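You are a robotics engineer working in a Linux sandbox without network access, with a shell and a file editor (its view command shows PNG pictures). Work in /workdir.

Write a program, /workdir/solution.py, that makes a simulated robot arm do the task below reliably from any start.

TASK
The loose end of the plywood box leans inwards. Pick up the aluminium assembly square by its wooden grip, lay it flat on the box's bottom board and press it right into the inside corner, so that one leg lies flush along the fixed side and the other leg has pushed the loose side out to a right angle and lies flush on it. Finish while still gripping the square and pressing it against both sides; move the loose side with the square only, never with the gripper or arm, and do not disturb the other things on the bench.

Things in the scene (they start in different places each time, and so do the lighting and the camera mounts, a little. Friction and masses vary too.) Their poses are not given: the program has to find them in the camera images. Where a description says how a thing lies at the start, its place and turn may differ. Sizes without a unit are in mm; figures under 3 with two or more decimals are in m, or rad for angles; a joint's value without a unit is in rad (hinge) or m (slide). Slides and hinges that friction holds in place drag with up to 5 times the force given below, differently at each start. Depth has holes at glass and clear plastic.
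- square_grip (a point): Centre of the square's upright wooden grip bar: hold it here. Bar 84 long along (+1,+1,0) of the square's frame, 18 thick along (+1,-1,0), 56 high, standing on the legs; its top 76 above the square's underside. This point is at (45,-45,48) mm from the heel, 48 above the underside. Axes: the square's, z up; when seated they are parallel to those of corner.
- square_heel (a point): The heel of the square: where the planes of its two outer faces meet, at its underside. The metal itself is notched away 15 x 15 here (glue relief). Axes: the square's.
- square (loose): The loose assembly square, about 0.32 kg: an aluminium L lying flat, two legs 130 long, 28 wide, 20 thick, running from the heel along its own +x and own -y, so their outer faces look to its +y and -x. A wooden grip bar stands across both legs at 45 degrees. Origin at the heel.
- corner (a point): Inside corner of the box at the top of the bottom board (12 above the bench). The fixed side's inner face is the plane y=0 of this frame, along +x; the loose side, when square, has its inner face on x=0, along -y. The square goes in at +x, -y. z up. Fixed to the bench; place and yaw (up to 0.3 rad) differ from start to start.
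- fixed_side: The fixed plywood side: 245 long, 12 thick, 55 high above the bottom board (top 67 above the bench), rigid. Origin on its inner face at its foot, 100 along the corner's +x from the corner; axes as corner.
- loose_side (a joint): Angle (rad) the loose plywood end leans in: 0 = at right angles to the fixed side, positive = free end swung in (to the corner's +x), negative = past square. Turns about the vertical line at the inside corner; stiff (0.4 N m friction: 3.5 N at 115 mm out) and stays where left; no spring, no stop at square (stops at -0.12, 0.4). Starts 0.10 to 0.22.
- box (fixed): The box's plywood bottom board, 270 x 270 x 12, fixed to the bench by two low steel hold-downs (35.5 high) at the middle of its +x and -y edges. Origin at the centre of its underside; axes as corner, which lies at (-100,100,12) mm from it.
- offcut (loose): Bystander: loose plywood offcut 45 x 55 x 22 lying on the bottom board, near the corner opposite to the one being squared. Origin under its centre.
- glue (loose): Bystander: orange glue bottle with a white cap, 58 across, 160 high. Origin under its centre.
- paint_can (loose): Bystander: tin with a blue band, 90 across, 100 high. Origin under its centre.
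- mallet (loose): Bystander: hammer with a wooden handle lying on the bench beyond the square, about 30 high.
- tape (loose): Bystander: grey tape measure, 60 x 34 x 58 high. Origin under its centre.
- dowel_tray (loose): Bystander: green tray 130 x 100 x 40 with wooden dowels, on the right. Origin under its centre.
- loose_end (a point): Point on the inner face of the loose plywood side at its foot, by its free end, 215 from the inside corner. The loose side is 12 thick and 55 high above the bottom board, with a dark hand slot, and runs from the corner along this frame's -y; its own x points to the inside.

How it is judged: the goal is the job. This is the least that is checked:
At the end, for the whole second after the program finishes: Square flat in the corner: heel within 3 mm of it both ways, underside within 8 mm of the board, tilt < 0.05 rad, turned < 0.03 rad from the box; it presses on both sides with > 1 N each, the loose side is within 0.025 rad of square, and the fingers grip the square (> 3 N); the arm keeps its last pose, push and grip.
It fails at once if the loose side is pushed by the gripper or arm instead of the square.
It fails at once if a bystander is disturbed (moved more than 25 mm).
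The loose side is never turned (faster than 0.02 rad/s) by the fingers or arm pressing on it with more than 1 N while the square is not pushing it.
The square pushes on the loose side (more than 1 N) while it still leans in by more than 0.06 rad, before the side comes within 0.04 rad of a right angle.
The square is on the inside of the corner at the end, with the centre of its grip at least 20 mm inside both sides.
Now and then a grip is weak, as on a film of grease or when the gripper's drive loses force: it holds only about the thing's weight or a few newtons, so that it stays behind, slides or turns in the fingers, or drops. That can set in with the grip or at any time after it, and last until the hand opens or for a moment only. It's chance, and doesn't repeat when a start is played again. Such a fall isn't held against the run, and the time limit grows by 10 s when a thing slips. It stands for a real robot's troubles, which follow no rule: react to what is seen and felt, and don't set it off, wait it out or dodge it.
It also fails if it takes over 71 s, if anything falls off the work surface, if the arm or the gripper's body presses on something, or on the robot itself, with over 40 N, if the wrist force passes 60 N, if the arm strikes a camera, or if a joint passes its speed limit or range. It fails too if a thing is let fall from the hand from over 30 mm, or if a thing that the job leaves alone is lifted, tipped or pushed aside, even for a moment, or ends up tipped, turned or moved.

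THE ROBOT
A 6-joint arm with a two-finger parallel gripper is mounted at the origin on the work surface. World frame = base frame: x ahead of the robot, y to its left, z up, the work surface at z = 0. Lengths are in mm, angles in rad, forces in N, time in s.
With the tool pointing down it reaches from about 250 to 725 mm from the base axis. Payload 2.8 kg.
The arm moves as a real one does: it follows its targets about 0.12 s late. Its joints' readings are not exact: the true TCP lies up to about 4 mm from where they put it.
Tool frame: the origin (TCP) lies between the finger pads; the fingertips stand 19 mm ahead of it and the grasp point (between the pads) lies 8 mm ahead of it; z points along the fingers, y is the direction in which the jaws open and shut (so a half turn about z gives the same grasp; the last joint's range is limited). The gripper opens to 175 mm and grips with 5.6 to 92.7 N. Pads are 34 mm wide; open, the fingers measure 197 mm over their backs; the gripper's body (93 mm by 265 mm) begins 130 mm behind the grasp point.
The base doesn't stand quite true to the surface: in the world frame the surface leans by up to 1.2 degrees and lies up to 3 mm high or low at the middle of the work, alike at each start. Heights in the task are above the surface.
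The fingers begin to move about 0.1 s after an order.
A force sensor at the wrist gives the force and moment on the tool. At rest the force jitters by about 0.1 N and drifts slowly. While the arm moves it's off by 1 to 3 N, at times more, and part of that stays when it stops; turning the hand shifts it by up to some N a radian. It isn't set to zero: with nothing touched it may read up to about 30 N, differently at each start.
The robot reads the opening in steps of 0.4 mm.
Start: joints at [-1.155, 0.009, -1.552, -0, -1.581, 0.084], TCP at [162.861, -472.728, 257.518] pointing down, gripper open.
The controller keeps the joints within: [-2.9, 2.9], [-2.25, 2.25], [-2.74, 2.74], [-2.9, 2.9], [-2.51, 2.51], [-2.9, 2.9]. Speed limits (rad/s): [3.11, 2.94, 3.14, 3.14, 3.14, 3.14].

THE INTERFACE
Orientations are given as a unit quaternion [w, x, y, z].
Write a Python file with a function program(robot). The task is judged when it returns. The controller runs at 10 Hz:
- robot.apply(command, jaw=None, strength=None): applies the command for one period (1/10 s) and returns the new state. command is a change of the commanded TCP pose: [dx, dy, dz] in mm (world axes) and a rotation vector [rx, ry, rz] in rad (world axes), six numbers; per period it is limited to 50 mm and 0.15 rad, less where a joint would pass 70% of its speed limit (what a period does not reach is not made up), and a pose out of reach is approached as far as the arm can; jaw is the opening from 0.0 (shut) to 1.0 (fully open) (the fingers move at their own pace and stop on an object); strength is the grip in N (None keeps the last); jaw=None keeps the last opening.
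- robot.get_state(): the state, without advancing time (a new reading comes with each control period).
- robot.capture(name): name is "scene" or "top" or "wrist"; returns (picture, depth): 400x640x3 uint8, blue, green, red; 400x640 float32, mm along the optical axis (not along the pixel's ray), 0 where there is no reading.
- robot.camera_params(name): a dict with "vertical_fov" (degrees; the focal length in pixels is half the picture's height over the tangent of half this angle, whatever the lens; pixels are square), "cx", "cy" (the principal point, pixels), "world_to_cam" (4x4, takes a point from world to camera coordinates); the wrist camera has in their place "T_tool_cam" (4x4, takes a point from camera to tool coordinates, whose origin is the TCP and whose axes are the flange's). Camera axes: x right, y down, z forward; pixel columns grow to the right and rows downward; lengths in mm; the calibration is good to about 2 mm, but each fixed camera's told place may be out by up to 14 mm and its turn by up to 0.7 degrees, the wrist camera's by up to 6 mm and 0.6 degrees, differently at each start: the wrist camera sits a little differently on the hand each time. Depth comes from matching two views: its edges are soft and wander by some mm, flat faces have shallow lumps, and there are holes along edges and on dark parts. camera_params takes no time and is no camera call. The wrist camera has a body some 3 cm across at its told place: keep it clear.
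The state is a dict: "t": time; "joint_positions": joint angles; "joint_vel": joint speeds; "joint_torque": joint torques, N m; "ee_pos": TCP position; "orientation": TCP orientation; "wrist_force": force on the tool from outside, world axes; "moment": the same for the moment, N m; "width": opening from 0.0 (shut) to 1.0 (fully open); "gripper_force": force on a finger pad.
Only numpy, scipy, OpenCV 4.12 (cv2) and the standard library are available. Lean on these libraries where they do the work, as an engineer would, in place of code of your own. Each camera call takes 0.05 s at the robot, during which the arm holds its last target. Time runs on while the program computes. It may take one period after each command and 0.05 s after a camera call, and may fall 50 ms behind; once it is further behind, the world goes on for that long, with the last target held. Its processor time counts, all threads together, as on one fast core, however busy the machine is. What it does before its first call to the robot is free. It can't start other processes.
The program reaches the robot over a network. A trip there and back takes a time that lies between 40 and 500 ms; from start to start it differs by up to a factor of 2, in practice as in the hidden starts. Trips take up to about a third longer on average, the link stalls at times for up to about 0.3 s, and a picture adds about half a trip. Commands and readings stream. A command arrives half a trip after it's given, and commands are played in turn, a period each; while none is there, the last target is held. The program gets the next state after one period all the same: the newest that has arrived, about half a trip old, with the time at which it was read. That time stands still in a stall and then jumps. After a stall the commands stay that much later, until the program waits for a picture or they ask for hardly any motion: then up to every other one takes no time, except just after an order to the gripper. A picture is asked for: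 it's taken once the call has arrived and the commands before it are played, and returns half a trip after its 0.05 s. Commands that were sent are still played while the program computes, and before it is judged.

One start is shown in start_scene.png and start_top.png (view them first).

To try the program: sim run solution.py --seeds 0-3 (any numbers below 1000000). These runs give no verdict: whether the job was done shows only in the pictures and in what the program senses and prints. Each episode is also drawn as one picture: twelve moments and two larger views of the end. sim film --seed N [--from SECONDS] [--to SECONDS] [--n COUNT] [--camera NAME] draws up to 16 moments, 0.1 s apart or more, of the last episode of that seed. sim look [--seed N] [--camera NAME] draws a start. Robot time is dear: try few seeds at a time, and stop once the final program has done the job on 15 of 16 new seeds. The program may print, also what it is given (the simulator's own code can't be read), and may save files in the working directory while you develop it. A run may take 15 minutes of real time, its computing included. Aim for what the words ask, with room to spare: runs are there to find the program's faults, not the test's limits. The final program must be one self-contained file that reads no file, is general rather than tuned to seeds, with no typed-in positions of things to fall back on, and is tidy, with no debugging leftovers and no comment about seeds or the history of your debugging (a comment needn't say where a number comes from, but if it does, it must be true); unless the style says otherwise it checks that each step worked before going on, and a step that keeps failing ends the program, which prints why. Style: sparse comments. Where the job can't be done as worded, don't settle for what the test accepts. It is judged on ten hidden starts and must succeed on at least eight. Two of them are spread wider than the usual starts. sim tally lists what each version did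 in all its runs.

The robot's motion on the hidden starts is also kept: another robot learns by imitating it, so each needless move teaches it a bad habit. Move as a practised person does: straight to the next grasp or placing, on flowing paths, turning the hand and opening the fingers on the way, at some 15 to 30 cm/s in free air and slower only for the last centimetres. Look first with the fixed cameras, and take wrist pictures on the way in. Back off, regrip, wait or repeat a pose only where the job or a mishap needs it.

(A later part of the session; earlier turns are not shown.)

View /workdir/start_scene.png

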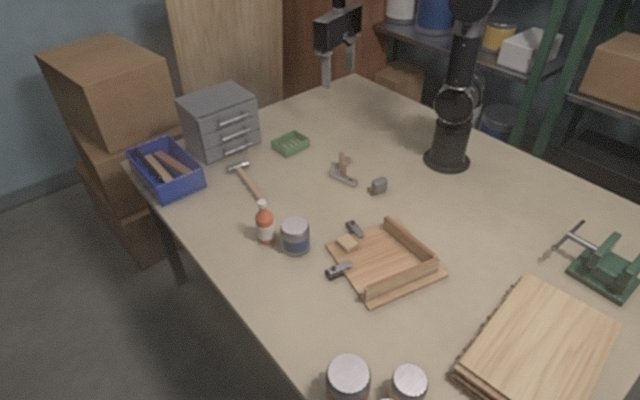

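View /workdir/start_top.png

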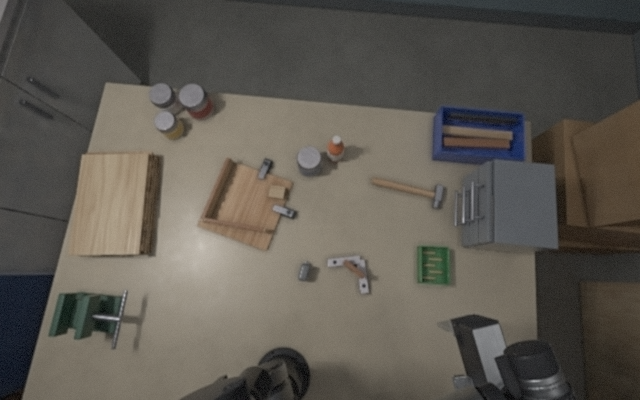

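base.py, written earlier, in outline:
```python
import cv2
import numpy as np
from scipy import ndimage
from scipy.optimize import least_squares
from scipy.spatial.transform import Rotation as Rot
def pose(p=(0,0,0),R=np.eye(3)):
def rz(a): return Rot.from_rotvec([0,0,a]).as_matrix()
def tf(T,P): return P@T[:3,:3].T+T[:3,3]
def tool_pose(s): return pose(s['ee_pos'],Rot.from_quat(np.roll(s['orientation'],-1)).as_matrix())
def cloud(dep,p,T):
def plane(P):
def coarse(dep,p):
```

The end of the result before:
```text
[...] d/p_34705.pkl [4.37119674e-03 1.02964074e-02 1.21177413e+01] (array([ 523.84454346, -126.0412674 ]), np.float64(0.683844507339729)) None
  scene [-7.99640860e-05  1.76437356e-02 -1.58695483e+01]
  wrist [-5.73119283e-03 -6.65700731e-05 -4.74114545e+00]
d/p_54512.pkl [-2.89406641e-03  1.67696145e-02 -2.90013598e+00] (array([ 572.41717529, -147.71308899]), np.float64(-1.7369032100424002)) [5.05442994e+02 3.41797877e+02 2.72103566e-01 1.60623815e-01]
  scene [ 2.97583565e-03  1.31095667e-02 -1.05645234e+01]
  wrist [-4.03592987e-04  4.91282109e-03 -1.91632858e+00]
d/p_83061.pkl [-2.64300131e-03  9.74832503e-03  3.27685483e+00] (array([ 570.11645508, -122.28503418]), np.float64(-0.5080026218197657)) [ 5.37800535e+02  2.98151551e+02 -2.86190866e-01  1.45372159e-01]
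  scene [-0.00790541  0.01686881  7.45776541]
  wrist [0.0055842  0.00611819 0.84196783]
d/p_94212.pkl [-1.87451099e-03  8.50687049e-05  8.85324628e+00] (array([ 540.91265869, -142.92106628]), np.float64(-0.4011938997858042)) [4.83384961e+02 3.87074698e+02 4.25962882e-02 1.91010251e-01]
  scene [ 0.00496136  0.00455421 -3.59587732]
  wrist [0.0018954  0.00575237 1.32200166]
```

```bash
cd /workdir; cat base.py | sed '/^if __name__/,$d' > probe2.py; cat >> probe2.py <<'E'
import pickle
DOWN=np.diag([1.,-1,-1])
def program(robot):
    log=[];pics={}
    s=robot.get_state(); cmd=tool_pose(s); st={'p':cmd[:3,3].copy(),'yaw':np.arctan2(cmd[1,0],cmd[0,0])}
    def step(p,yaw,**k):
        s=robot.apply([*(p-st['p']),0,0,yaw-st['yaw']],**k); st['p']=np.array(p);st['yaw']=yaw
        log.append((p.copy(),yaw,s)); return s
    def move(p,yaw,v=250,**k):
        p=np.array(p,float);p0=st['p'];y0=st['yaw']
        n=int(max(np.linalg.norm(p-p0)/v*15,abs(yaw-y0)*12,3))+1
        for i in range(1,n+1):
            u=i/n;u=u*u*(3-2*u); step(p0+(p-p0)*u,y0+(yaw-y0)*u,**k)
    def hold(n,**k):
        for i in range(n): s=step(st['p'],st['yaw'],**k)
        return s
    def look(name):
        im,dep=robot.capture('wrist'); s=robot.get_state(); p=robot.camera_params('wrist')
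        pics[name]=(im,dep,p,s); print(name,s['t'],s['ee_pos']-st['p'],s['wrist_force'],s['gripper_force'],s['width']*175)
        return cloud(dep,p,tool_pose(s)@p['T_tool_cam'])[dep>0]
    im,dep=robot.capture('top'); c,sq,box=coarse(dep,robot.camera_params('top'))
    yaw=(sq[1]+np.pi/4+3.2)%(2*np.pi)-3.2
    move([*sq[0],150],yaw,jaw=.45)
    look('pre0'); hold(3); P=look('pre')
    c=plane(P); h=P[:,2]-P[:,:2]@c[:2]-c[2]
    q=P[(h>68)&(h<85)&(np.hypot(*(P[:,:2]-sq[0]).T)<75)]
    ctr,(a,b),ang=cv2.minAreaRect(q[:,:2].astype(np.float32)); print(ctr,a,b,c,sq)
    if a<b: ang+=90
    yaw+=(np.radians(ang)-yaw+np.pi/2)%np.pi-np.pi/2
    z=c@[*ctr,1]
    move([*ctr,z+56],yaw,v=150); look('open')
    hold(12,jaw=0,strength=80); look('closed')
    move([*ctr,z+150],yaw); look('lift')
    R=rz(box[2])[:2,:2]; g=box[:2]+R@[100,-70]
    move([*g,z+150],box[2]+np.pi/4); P=look('box0'); hold(3); P=look('box')
    c=plane(P); print(c)
    move([*g,z+56+12+8],st['yaw'],v=150); hold(3); look('low')
    f0=hold(1)['wrist_force']
    for i in range(50):
        s=step(st['p']+[0,0,-.4],st['yaw'])
        if s['wrist_force'][2]-f0[2]>6: break
    hold(10); move(st['p']+[0,0,4],st['yaw']); f0=hold(5)['wrist_force']
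    for i in range(80):
        s=step(st['p']+rz(box[2])@[0,.7,0],st['yaw'])
        if np.linalg.norm(s['wrist_force']-f0)>4: break
    hold(10); look('side')
    move(st['p']+rz(box[2])@[0,-3,0],st['yaw']); f0=hold(5)['wrist_force']
    for i in range(90):
        s=step(st['p']+rz(box[2])@[-.7,0,0],st['yaw'])
        if i==55: hold(15)
        if np.linalg.norm(s['wrist_force']-f0)>22: break
    hold(20); look('end')
    pickle.dump((log,pics,box),open('d/q_%d.pkl'%(box[0]),'wb'))
E
sim run probe2.py --seeds 0-1
```

```text
seed 0: ran (34.32 s, 0.23 s of it while the program computed)
  peaks (forces smoothed over 0.04 s; joint_speed as a share of its limit): {'wrist_N': 15.02, 'joint_speed': 0.16}
  printed:
    pre0 4.1917 [-0.10556829 -0.44416379  0.66504042] [  4.86528049  13.60150781 -26.1357062 ] 0.0 78.89104835943752
    pre 4.875 [ 0.03878413 -0.2145265   0.54715846] [  4.77261098  13.47411025 -26.19543796] 0.0 78.89104835943752
    (553.2747192382812, -95.73915100097656) 82.27780151367188 74.68707275390625 [2.40399188e-04 1.15107032e-02 2.34157653e+00] (array([ 570.11645508, -122.28503418]), np.float64(-0.5080026218197657))
    open 6.2583 [ 0.15825081 -0.29543987  0.88611036] [  4.68396633  13.31637266 -26.32064046] 0.0 78.89104835943752
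    closed 7.8417 [ 0.27611988 -0.40282552  0.64447544] [  5.43477312  13.65035627 -22.50162935] 79.99492406845093 17.862124156853778
    lift 8.825 [-0.03797754 -0.3685683  -1.09930144] [  4.80813016  13.84926599 -29.23114557] 79.9787163734436 17.862124156853778
    box0 11.1083 [-0.00117383 -0.78282577  0.43708049] [  4.42888876  12.9260665  -29.89234792] 79.97816205024719 17.862124156853778
    box 11.7917 [ 0.14135649 -0.46343176  0.77468152] [  4.59189212  12.87176128 -29.79363614] 79.97848391532898 17.862124156853778
    [3.12623201e-04 1.22709358e-02 7.23929530e-01]
    low 13.275 [ 0.24270472 -0.2963648   0.62705375] [  4.8608786   12.81266762 -29.51010591] 79.97832655906677 17.862124156853778
    side 19.0667 [ 0.01434459 -0.3011079   0.36438458] [  4.89822902  12.81497414 -29.47808212] 79.97866988182068 17.862124156853778
    end 32.9083 [ 1.35824074 -0.53555394  1.06526237] [ 10.47373101   9.34909207 -29.51431109] 80.01771926879883 17.862124156853778
seed 1: ran (35.2 s, 0.2 s of it while the program computed)
  peaks (forces smoothed over 0.04 s; joint_speed as a share of its limit): {'wrist_N': 31.32, 'joint_speed': 0.2}
  printed:
    pre0 4.1417 [-0.09037439 -0.44816779  0.70545839] [  2.87890591 -13.73508265  -6.9645908 ] 0.0 78.89104835943752
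    pre 4.85 [ 0.0705895  -0.22841686  0.58614994] [  2.72097504 -13.96050792  -6.87988124] 0.0 78.89104835943752
    (570.5365600585938, -165.65049743652344) 56.500614166259766 95.19520568847656 [ 0.00287565  0.00606595 -2.59720958] (array([ 572.41717529, -147.71308899]), np.float64(-1.7369032100424002))
    open 6.3167 [ 0.11362101 -0.24032806  0.78254203] [  2.54032514 -13.8481945   -6.74200334] 0.0 78.89104835943752
    closed 7.925 [ 0.26429405 -0.43160853  0.61767178] [  3.24623391 -13.97834741  -5.45131055] 79.98258948326111 17.862124156853778
    lift 8.9333 [-0.01204719 -0.33615466 -0.56403655] [  2.61202957 -14.06751404 -10.42313909] 79.96906757354736 17.862124156853778
    box0 12.2417 [-0.04648857 -0.61299252  0.65001818] [  1.80504772 -11.28851171 -10.19176282] 79.96877074241638 17.862124156853778
    box 12.95 [ 0.2057809  -0.49361695  0.64656896] [  1.39789218 -11.02324814  -9.60371209] 79.96809482574463 17.862124156853778
    [ 0.01160099 -0.0224401   6.90776482]
    low 14.4583 [ 0.20130409 -0.11728474  0.68801224] [  1.69262178 -11.11185581 -10.37737225] 79.96919631958008 17.862124156853778
    side 20.475 [ 1.19627188 -2.54828534  2.1843672 ] [  5.20400445 -21.23373523  -8.34809807] 80.00826716423035 17.862124156853778
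    end 33.7833 [8.4895754  2.33114298 2.67351016] [ 30.39057563  -8.76287838 -17.95525687] 80.33976316452026 17.862124156853778
seed 0 drawn, picture: /workdir/pics/film_8_0.png
seed 1 drawn, picture: /workdir/pics/film_8_1.png
2 run
```

```bash
cd /workdir; cat > v2.py <<'E'
from base import *
import pickle,glob
np.set_printoptions(precision=2,suppress=True,linewidth=200)
for j,fn in enumerate(sorted(glob.glob('d/q_*.pkl'))):
    log,pics,box=pickle.load(open(fn,'rb'))
    rows=[]
    for k in ('pre','box','low','end'):
        im,dep,p,s=pics[k]
        P=cloud(dep,p,tool_pose(s)@p['T_tool_cam']); z=P[...,2]
        c=cv2.applyColorMap(np.clip((z+10)*(2.5 if k!='box' else 1.5),0,255).astype(np.uint8),cv2.COLORMAP_TURBO); c[dep==0]=0
        rows.append(cv2.resize(np.hstack([im[:310],c[:310]]),None,fx=1.3,fy=1.3))
    cv2.imwrite('ab'[j]+'.png',np.vstack(rows))
    R=rz(box[2]); print(fn)
    i0=[i for i,l in enumerate(log) if l[2]['t']>pics['low'][3]['t']][0]
    f0=log[i0][2]['wrist_force'];m0=log[i0][2]['moment'];p0=log[i0][0]
    for p,yaw,s in log[i0::3]:
        T=tool_pose(s); e=Rot.from_matrix(T[:3,:3]@(rz(yaw)@np.diag([1,-1,-1])).T).as_rotvec()
        print('%.1f'%s['t'],(p-p0)@R,(s['ee_pos']-p)@R,(s['wrist_force']-f0)@R,(s['moment']-m0)@R,e@R*1000)
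E
python3 v2.py
```

View /workdir/a.png

View /workdir/b.png

```text
d/q_505.pkl
14.6 [0. 0. 0.] [ 0.09 -0.21  0.6 ] [0. 0. 0.] [0. 0. 0.] [-0.08 -0.07  0.29]
14.9 [ 0.   0.  -1.2] [-0.05 -0.25  1.67] [ 0.14 -0.15  0.09] [-0.01 -0.    0.  ] [-0.1   0.21  0.17]
15.2 [ 0.   0.  -2.4] [ 0.08 -0.2   2.33] [-0.2  -0.56  0.22] [-0.01 -0.01  0.  ] [ 0.05 -0.46  0.27]
15.5 [ 0.   0.  -3.6] [ 0.13 -0.2   2.42] [-0.08 -0.65  0.2 ] [-0.    0.   -0.01] [ 0.07 -0.61  0.25]
15.8 [ 0.   0.  -4.8] [ 0.03 -0.24  2.04] [-0.26 -0.05 -0.26] [-0.01 -0.01 -0.  ] [-0.08 -0.1   0.25]
16.1 [ 0.  0. -6.] [ 0.37 -0.17  2.6 ] [-1.81 -0.93  5.06] [ 0.1  -0.08  0.03] [ 0.15 -1.02  0.26]
16.4 [ 0.   0.  -6.4] [ 0.74 -0.09  2.55] [-3.13 -1.3  12.15] [ 0.21 -0.15  0.03] [ 0.41 -2.07  0.22]
16.7 [ 0.   0.  -6.4] [ 0.99 -0.03  2.44] [-3.49 -1.47 14.16] [ 0.24 -0.11  0.05] [ 0.55 -2.72  0.25]
17.0 [ 0.   0.  -6.4] [ 0.94 -0.03  2.42] [-3.53 -1.63 14.16] [ 0.23 -0.11  0.03] [ 0.49 -2.61  0.25]
17.3 [ 0.    0.   -5.78] [ 0.8 -0.1  1. ] [ 0.53 -1.47  6.06] [-0.19 -0.26 -0.01] [ 0.37 -2.18  0.31]
17.6 [ 0.   0.  -2.4] [ 0.28 -0.21 -3.35] [ 0.97 -1.34  5.61] [-0.22 -0.3  -0.02] [-0.01 -0.7   0.25]
17.9 [ 0.   0.  -2.4] [-1.46 -0.6  -3.13] [ 0.61 -0.1   0.96] [ 0.02 -0.08 -0.  ] [-1.04  3.99  0.21]
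18.2 [-0.   0.7 -2.4] [-0.63 -1.05 -0.88] [-0.04 -0.62  0.37] [ 0.   -0.01 -0.01] [-0.58  2.02  0.34]
18.5 [-0.   2.8 -2.4] [-0.05 -3.01  0.43] [-0.5  -0.7   0.27] [-0.    0.01 -0.  ] [-0.07  0.28 -0.23]
18.8 [-0.   4.9 -2.4] [ 0.36 -3.54  1.34] [ 0.03 -0.72  0.14] [-0.01  0.01 -0.02] [ 0.14 -0.98 -1.06]
19.1 [-0.   7.  -2.4] [ 0.43 -2.86  2.1 ] [ 0.69 -5.75 -0.7 ] [-1.63 -0.3   0.06] [ 0.22 -1.98  0.1 ]
19.4 [-0.   7.  -2.4] [ 0.46 -2.79  2.18] [  0.69 -10.5    1.93] [-2.9  -0.15  0.18] [-1.95 -1.37 -0.86]
19.7 [-0.   7.  -2.4] [ 0.44 -2.74  2.2 ] [  0.53 -11.03   2.11] [-3.   -0.14  0.19] [-2.37 -1.24 -0.99]
20.0 [-0.   7.  -2.4] [ 0.45 -2.77  2.18] [  0.54 -10.92   2.09] [-3.   -0.13  0.17] [-2.38 -1.23 -1.04]
20.7 [-0.   5.5 -2.4] [ 0.48 -1.27  2.25] [  0.63 -11.03   2.05] [-2.98 -0.13  0.18] [-2.42 -1.33 -1.  ]
21.0 [-0.   4.  -2.4] [0.48 0.23 2.23] [  0.67 -11.09   2.01] [-3.   -0.14  0.19] [-2.39 -1.31 -1.04]
21.3 [-0.   4.  -2.4] [0.53 0.3  2.24] [ 2.14 -9.8   0.87] [-2.69 -0.61  0.07] [-2.28 -1.48  1.27]
21.6 [-1.4  4.  -2.4] [1.92 0.29 2.23] [ 2.08 -9.78  0.84] [-2.67 -0.63  0.08] [-2.26 -1.42  1.32]
21.9 [-3.5  4.  -2.4] [2.79 0.17 1.11] [ 0.28 -2.11  0.4 ] [-0.38 -0.09  0.01] [-2.56  0.92  1.32]
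22.2 [-5.6  4.  -2.4] [2.11 0.13 0.56] [ 0.37 -1.72 -0.37] [-0.49 -0.12  0.01] [-0.92  1.2   0.95]
22.5 [-7.7  4.  -2.4] [ 2.29 -0.01  0.64] [ 0.24 -0.63  0.21] [-0.1  -0.02 -0.  ] [0.24 0.36 0.69]
22.8 [-9.8  4.  -2.4] [ 2.39 -0.42  0.6 ] [ 0.43 -0.39  0.39] [-0.01 -0.   -0.  ] [ 0.42  0.22 -0.28]
23.1 [-11.9   4.   -2.4] [ 2.51 -0.89  0.59] [-0.08  0.38  0.37] [-0.01  0.    0.  ] [ 0.53  0.16 -1.27]
23.4 [-14.    4.   -2.4] [ 2.44 -0.51  0.6 ] [-0.22 -0.58  0.25] [-0.02  0.02 -0.01] [ 0.46  0.1  -0.64]
23.7 [-16.1   4.   -2.4] [ 2.42 -0.2   0.61] [-0.03 -0.41  0.13] [-0.01  0.   -0.  ] [ 0.45  0.03 -0.16]
24.0 [-18.2   4.   -2.4] [ 2.39 -0.17  0.6 ] [ 0.43 -0.15  0.03] [-0.01 -0.   -0.  ] [ 0.42  0.08 -0.13]
24.3 [-20.3   4.   -2.4] [ 2.32 -0.15  0.55] [-0.01 -0.36  0.6 ] [-0.02 -0.01  0.01] [ 0.41  0.25 -0.1 ]
24.6 [-22.4   4.   -2.4] [ 2.38 -0.12  0.63] [-0.03 -0.41 -0.09] [ 0.01  0.   -0.01] [ 0.44  0.09 -0.08]
24.9 [-24.5   4.   -2.4] [ 2.36 -0.11  0.57] [-0.09 -0.59  0.28] [-0.02 -0.01 -0.  ] [ 0.43  0.15 -0.09]
25.2 [-26.6   4.   -2.4] [ 2.42 -0.35  0.58] [ 0.49 -0.33  0.49] [-0.   -0.01 -0.01] [ 0.02  0.05 -0.03]
25.5 [-28.7   4.   -2.4] [ 2.83 -0.3   0.71] [ 1.59 -0.14 -0.2 ] [ 0.05 -0.48  0.11] [ 0.06 -1.    0.29]
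25.8 [-30.8   4.   -2.4] [ 3.4  -0.31  0.92] [ 4.82 -0.44 -0.57] [-0.07 -1.48  0.38] [ 0.04 -2.36  0.58]
26.1 [-32.9   4.   -2.4] [ 2.72 -0.54  0.8 ] [ 5.13 -1.57  0.11] [-0.22 -1.46  0.4 ] [-0.47 -0.7   0.25]
26.4 [-35.    4.   -2.4] [ 2.54 -0.53  0.68] [ 4.77 -1.08 -0.06] [-0.27 -1.45  0.39] [-0.51 -0.25  0.17]
26.7 [-37.1   4.   -2.4] [ 2.46 -0.54  0.64] [ 4.56 -1.5   0.38] [-0.28 -1.45  0.4 ] [-0.59 -0.08  0.19]
27.0 [-39.2   4.   -2.4] [ 2.49 -0.58  0.62] [ 4.49 -1.2   0.01] [-0.3  -1.45  0.4 ] [-0.61 -0.11  0.2 ]
27.3 [-39.2   4.   -2.4] [ 0.38 -0.52  0.64] [ 4.84 -1.4  -0.33] [-0.31 -1.44  0.4 ] [-0.56 -0.08  0.17]
27.6 [-39.2   4.   -2.4] [ 0.03 -0.5   0.63] [ 4.62 -1.39 -0.57] [-0.32 -1.43  0.41] [-0.57 -0.07  0.22]
27.9 [-39.2   4.   -2.4] [ 0.03 -0.53  0.63] [ 4.46 -1.37 -0.69] [-0.32 -1.42  0.4 ] [-0.56 -0.06  0.13]
28.2 [-39.2   4.   -2.4] [ 0.05 -0.37  0.68] [ 4.81 -1.67 -0.02] [-0.36 -1.43  0.41] [-0.2  -0.14  0.06]
28.5 [-39.2   4.   -2.4] [-0.01 -0.31  0.62] [ 4.89 -1.65  0.09] [-0.33 -1.42  0.41] [-0.03  0.03  0.09]
28.8 [-41.3   4.   -2.4] [ 2.1  -0.29  0.64] [ 4.7  -1.75 -0.  ] [-0.33 -1.42  0.39] [ 0.01 -0.03  0.03]
29.1 [-43.4   4.   -2.4] [ 2.4  -0.31  0.56] [ 5.05 -1.4   0.35] [-0.35 -1.44  0.42] [ 0.01  0.09 -0.02]
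29.4 [-45.5   4.   -2.4] [ 2.4  -0.31  0.57] [ 4.61 -1.1   0.2 ] [-0.36 -1.45  0.41] [0.07 0.06 0.  ]
29.7 [-47.6   4.   -2.4] [ 2.4  -0.31  0.55] [ 5.04 -1.58 -0.26] [-0.34 -1.46  0.41] [ 0.05  0.1  -0.05]
30.0 [-49.7   4.   -2.4] [ 2.45 -0.35  0.59] [ 4.92 -1.59 -0.2 ] [-0.4  -1.45  0.43] [ 0.    0.09 -0.  ]
30.3 [-51.8   4.   -2.4] [ 3.08 -0.19  0.8 ] [ 7.18 -1.95 -1.02] [-0.52 -2.17  0.3 ] [ 0.51 -1.6  -0.43]
30.6 [-53.9   4.   -2.4] [ 4.81 -0.06  1.19] [12.37 -2.94 -2.17] [-0.83 -3.63  0.09] [ 1.47 -5.68 -1.35]
30.9 [-56.    4.   -2.4] [ 6.56 -0.02  1.59] [16.92 -4.4  -3.42] [-1.31 -5.14 -0.14] [ 2.48 -9.75 -2.54]
31.2 [-58.1   4.   -2.4] [8.24 0.01 1.92] [21.43 -5.2  -5.29] [-1.65 -6.6  -0.38] [  3.33 -13.71  -3.59]
31.5 [-59.5   4.   -2.4] [ 9.21 -0.06  2.31] [25.69 -5.69 -6.59] [-1.77 -7.94 -0.62] [  3.64 -17.68  -4.39]
31.8 [-59.5   4.   -2.4] [ 8.79 -0.06  2.64] [28.34 -5.52 -7.8 ] [-1.89 -8.83 -0.78] [  3.96 -20.7   -4.82]
32.1 [-59.5   4.   -2.4] [ 8.79 -0.04  2.7 ] [28.22 -5.49 -7.63] [-1.89 -8.84 -0.8 ] [  4.02 -20.85  -4.86]
32.4 [-59.5   4.   -2.4] [ 8.81 -0.06  2.69] [28.36 -5.5  -7.65] [-1.89 -8.83 -0.79] [  4.01 -20.86  -4.9 ]
32.7 [-59.5   4.   -2.4] [ 8.79 -0.08  2.64] [28.14 -5.52 -7.72] [-1.9  -8.84 -0.8 ] [  3.96 -20.81  -4.93]
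33.0 [-59.5   4.   -2.4] [ 8.8  -0.04  2.69] [28.19 -5.56 -7.55] [-1.89 -8.83 -0.79] [  4.02 -20.87  -4.88]
33.3 [-59.5   4.   -2.4] [ 8.79 -0.06  2.67] [28.14 -5.59 -7.7 ] [-1.9  -8.83 -0.79] [  4.03 -20.83  -4.94]
d/q_537.pkl
13.4 [0. 0. 0.] [ 0.33 -0.19  0.61] [0. 0. 0.] [0. 0. 0.] [-0.1  -0.27  0.1 ]
13.7 [ 0.   0.  -1.2] [ 0.05 -0.18  1.64] [-0.56  0.07 -0.09] [-0.01 -0.    0.01] [-0.05  0.24  0.03]
14.0 [ 0.   0.  -2.4] [ 0.21 -0.08  2.28] [-0.95  0.03  0.36] [0.   0.01 0.03] [ 0.51 -0.43 -0.03]
14.3 [ 0.   0.  -3.6] [ 0.16 -0.16  2.04] [-0.49 -0.13 -0.13] [-0.01  0.01  0.01] [ 0.26 -0.13 -0.12]
14.6 [ 0.   0.  -4.8] [ 0.08 -0.16  1.93] [-0.34 -0.33 -0.03] [-0.01 -0.01  0.01] [ 0.15  0.09 -0.05]
14.9 [ 0.  0. -6.] [ 0.11 -0.23  1.87] [-0.11 -0.3  -0.39] [-0.01 -0.01 -0.01] [ 0.07  0.14 -0.14]
15.2 [ 0.   0.  -7.2] [ 0.21 -0.08  2.12] [-0.97 -0.59  2.93] [-0.01  0.    0.  ] [ 0.33 -0.19 -0.03]
15.5 [ 0.  0. -8.] [0.45 0.05 2.79] [-2.35 -2.45 12.53] [-0.24  0.5   0.03] [ 0.75 -0.85 -0.05]
15.8 [ 0.  0. -8.] [0.55 0.14 2.75] [-3.34 -2.73 17.59] [-0.39  0.86  0.02] [ 0.99 -1.17 -0.06]
16.1 [ 0.  0. -8.] [0.57 0.13 2.78] [-3.4  -2.77 17.84] [-0.41  0.86  0.03] [ 1.03 -1.19 -0.06]
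16.4 [ 0.  0. -8.] [0.57 0.15 2.76] [-3.41 -2.86 17.66] [-0.39  0.86  0.04] [ 1.   -1.2  -0.01]
16.7 [ 0.    0.   -4.63] [ 0.56  0.11 -0.67] [-3.34 -2.72 17.81] [-0.41  0.86  0.04] [ 0.97 -1.15 -0.1 ]
17.0 [ 0.  0. -4.] [ 0.56  0.13 -1.28] [-3.32 -2.74 17.74] [-0.38  0.84  0.03] [ 1.   -1.15 -0.04]
17.3 [ 0.  0. -4.] [ 0.57  0.17 -1.21] [-1.3  -1.2  16.06] [-0.01  0.31  0.04] [ 1.06 -1.19 -0.02]
17.6 [ 0.   2.1 -4. ] [ 0.54 -1.95 -1.27] [-1.53 -1.64 13.89] [-0.09  0.34  0.04] [ 1.03 -1.07 -0.05]
17.9 [ 0.   2.8 -4. ] [-0.04 -1.64 -0.93] [-0.43  0.23 -0.64] [0.   0.01 0.01] [-0.06  0.22 -0.37]
18.2 [ 0.   2.8 -4. ] [ 0.05 -0.27  0.15] [ 0.05  0.17 -0.26] [0.02 0.01 0.  ] [-0.02  0.2  -0.04]
18.5 [ 0.   2.8 -4. ] [ 0.1  -0.23  0.31] [ 0.05 -0.15 -0.07] [-0.01 -0.01 -0.  ] [-0.06  0.24 -0.05]
19.2 [ 0.    2.33 -4.  ] [0.07 0.27 0.4 ] [ 0.09 -0.05 -0.11] [-0.01 -0.01  0.  ] [-0.06  0.28 -0.02]
19.5 [-0.  -0.2 -4. ] [0.08 2.8  0.44] [-0.14 -0.19 -0.09] [ 0.01 -0.02  0.01] [ 0.01  0.25 -0.07]
19.8 [-0.  -0.2 -4. ] [-0.92  1.42  0.37] [-0.35 -0.11 -0.06] [0.01 0.02 0.  ] [-0.78  1.23  2.1 ]
20.1 [-0.7 -0.2 -4. ] [ 0.27 -0.28  0.61] [-0.16  0.23 -0.23] [ 0.01 -0.01  0.01] [-0.86  1.29  0.24]
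20.4 [-2.8 -0.2 -4. ] [ 2.39 -0.53  0.55] [-0.29 -0.36 -0.07] [ 0.01 -0.02  0.01] [-0.24  0.6  -0.08]
20.7 [-4.9 -0.2 -4. ] [ 3.27 -1.48  0.58] [ 0.15  0.23 -0.6 ] [ 0.01 -0.02  0.  ] [ 0.07  0.13 -1.93]
21.0 [-7.  -0.2 -4. ] [ 2.78 -0.74  0.58] [-0.09 -0.13 -0.52] [0.   0.01 0.01] [ 0.1   0.11 -0.94]
21.3 [-9.1 -0.2 -4. ] [ 2.46 -0.24  0.57] [-0.11  0.18  0.16] [ 0.01 -0.    0.  ] [ 0.11  0.08 -0.09]
21.6 [-11.2  -0.2  -4. ] [ 2.4  -0.21  0.55] [-0.15  0.48 -0.68] [0.   0.01 0.01] [ 0.02  0.14 -0.06]
21.9 [-13.3  -0.2  -4. ] [ 2.46 -0.25  0.58] [-0.05  0.16  0.25] [0.   0.   0.02] [ 0.07  0.06 -0.17]
22.2 [-15.4  -0.2  -4. ] [ 2.4  -0.22  0.55] [-0.33  0.03 -0.31] [ 0.  0. -0.] [ 0.08  0.16 -0.1 ]
22.5 [-17.5  -0.2  -4. ] [ 2.45 -0.21  0.59] [-0.44  0.23 -0.27] [0.02 0.01 0.  ] [ 0.07  0.04 -0.07]
22.8 [-19.6  -0.2  -4. ] [ 2.43 -0.22  0.55] [-0.19 -0.03 -0.09] [ 0.01 -0.01  0.01] [ 0.11  0.11 -0.12]
23.1 [-21.7  -0.2  -4. ] [ 2.45 -0.21  0.57] [-0.41 -0.45  0.26] [-0.02 -0.01  0.01] [ 0.13  0.1  -0.07]
23.4 [-23.8  -0.2  -4. ] [ 2.45 -0.29  0.56] [-0.26  0.27 -0.03] [-0.    0.    0.01] [ 0.04  0.13 -0.16]
23.7 [-25.9  -0.2  -4. ] [ 2.43 -0.2   0.57] [-0.7  -0.42 -0.33] [-0.   -0.    0.01] [ 0.12  0.09 -0.08]
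24.0 [-28.   -0.2  -4. ] [ 2.48 -0.25  0.55] [ 0.05  0.26 -0.54] [-0.    0.01  0.01] [ 0.02  0.13 -0.09]
24.3 [-30.1  -0.2  -4. ] [ 2.47 -0.21  0.59] [ 0.21 -0.01 -0.14] [-0.   -0.02 -0.01] [ 0.09  0.   -0.09]
24.6 [-32.2  -0.2  -4. ] [ 2.5 -0.3  0.6] [-0.31  0.38  0.13] [0.01 0.   0.01] [-0.11 -0.07 -0.04]
24.9 [-34.3  -0.2  -4. ] [ 2.48 -0.32  0.54] [-0.54  0.03 -0.3 ] [0.01 0.02 0.02] [-0.2  -0.03 -0.03]
25.2 [-36.4  -0.2  -4. ] [ 2.52 -0.31  0.58] [-0.17 -0.02 -0.4 ] [ 0.01 -0.    0.  ] [-0.16 -0.11  0.04]
25.5 [-38.5  -0.2  -4. ] [ 2.54 -0.33  0.58] [-0.03  0.14 -0.18] [ 0.01  0.01 -0.  ] [-0.17 -0.13  0.01]
25.8 [-39.2  -0.2  -4. ] [ 1.09 -0.29  0.56] [-0.26  0.07  0.58] [ 0.02  0.02 -0.  ] [-0.12 -0.03 -0.06]
26.1 [-39.2  -0.2  -4. ] [ 0.21 -0.23  0.67] [-0.19 -0.11  0.31] [ 0.01 -0.01  0.01] [-0.02 -0.18  0.08]
26.4 [-39.2  -0.2  -4. ] [ 0.24 -0.26  0.65] [-0.22 -0.16  0.21] [-0.    0.01  0.01] [-0.07 -0.23  0.06]
26.7 [-39.2  -0.2  -4. ] [ 0.26 -0.29  0.64] [-0.19 -0.11  0.12] [-0.   -0.01  0.02] [-0.05 -0.22 -0.01]
26.9 [-39.2  -0.2  -4. ] [ 0.23 -0.26  0.66] [-0.23 -0.15  0.12] [ 0.01 -0.    0.01] [-0.05 -0.21  0.01]
27.3 [-40.6  -0.2  -4. ] [ 1.68 -0.26  0.66] [-0.26 -0.03  0.22] [ 0.02 -0.    0.01] [-0.03 -0.27  0.  ]
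27.6 [-42.7  -0.2  -4. ] [ 2.79 -0.6   0.17] [-0.34  0.08  0.02] [-0.01 -0.    0.01] [-0.65  0.46 -0.26]
27.9 [-44.8  -0.2  -4. ] [3.86 0.16 0.9 ] [ 5.31 -0.82 -0.59] [-0.14 -1.83  0.52] [ 1.41 -2.23  0.67]
28.2 [-46.9  -0.2  -4. ] [4.24 0.18 1.03] [ 6.42 -0.47 -0.83] [-0.23 -2.08  0.59] [ 1.68 -2.99  0.8 ]
28.5 [-49.   -0.2  -4. ] [4.23 0.19 1.04] [ 6.47 -0.85 -0.59] [-0.24 -2.07  0.58] [ 1.66 -2.95  0.85]
28.8 [-51.1  -0.2  -4. ] [4.23 0.13 1.05] [ 6.4  -0.78 -0.21] [-0.29 -2.06  0.6 ] [ 1.64 -2.89  0.7 ]
29.1 [-53.2  -0.2  -4. ] [4.15 0.12 1.05] [ 6.54 -1.15 -0.11] [-0.32 -2.04  0.6 ] [ 1.54 -2.74  0.73]
29.4 [-55.3  -0.2  -4. ] [4.23 0.1  1.12] [ 6.44 -1.31 -0.13] [-0.35 -2.07  0.59] [ 1.62 -2.87  0.68]
29.7 [-57.4  -0.2  -4. ] [4.16 0.12 1.06] [ 6.42 -1.19 -0.82] [-0.38 -2.05  0.61] [ 1.54 -2.75  0.81]
30.0 [-59.5  -0.2  -4. ] [ 4.22 -0.05  1.04] [ 6.28 -0.85 -0.22] [-0.4  -2.04  0.6 ] [ 1.27 -2.78  0.73]
30.1 [-61.6  -0.2  -4. ] [ 5.   -0.06  1.04] [ 6.25 -1.55 -0.01] [-0.46 -2.04  0.62] [ 1.16 -2.75  0.79]
30.6 [-63.   -0.2  -4. ] [ 4.2  -0.07  1.06] [ 6.73 -1.66 -0.1 ] [-0.45 -2.06  0.6 ] [ 1.16 -2.9   0.74]
30.9 [-63.   -0.2  -4. ] [ 2.14 -0.11  1.05] [ 6.29 -1.66  0.25] [-0.51 -2.03  0.62] [ 1.04 -2.74  0.88]
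31.2 [-63.   -0.2  -4. ] [ 1.5  -0.13  1.09] [ 6.28 -1.8  -0.23] [-0.52 -2.03  0.63] [ 1.03 -2.77  0.85]
31.5 [-63.   -0.2  -4. ] [ 1.49 -0.18  1.04] [ 6.21 -1.84 -0.13] [-0.54 -2.02  0.62] [ 0.98 -2.7   0.82]
31.8 [-63.   -0.2  -4. ] [ 1.49 -0.13  1.08] [ 6.37 -1.83 -0.16] [-0.53 -2.02  0.62] [ 1.04 -2.76  0.87]
32.1 [-63.   -0.2  -4. ] [ 1.48 -0.14  1.06] [ 6.38 -1.88 -0.2 ] [-0.52 -2.04  0.61] [ 0.98 -2.68  0.88]
32.4 [-63.   -0.2  -4. ] [ 1.47 -0.18  1.05] [ 6.21 -1.88 -0.11] [-0.54 -2.03  0.63] [ 0.92 -2.68  0.87]
```

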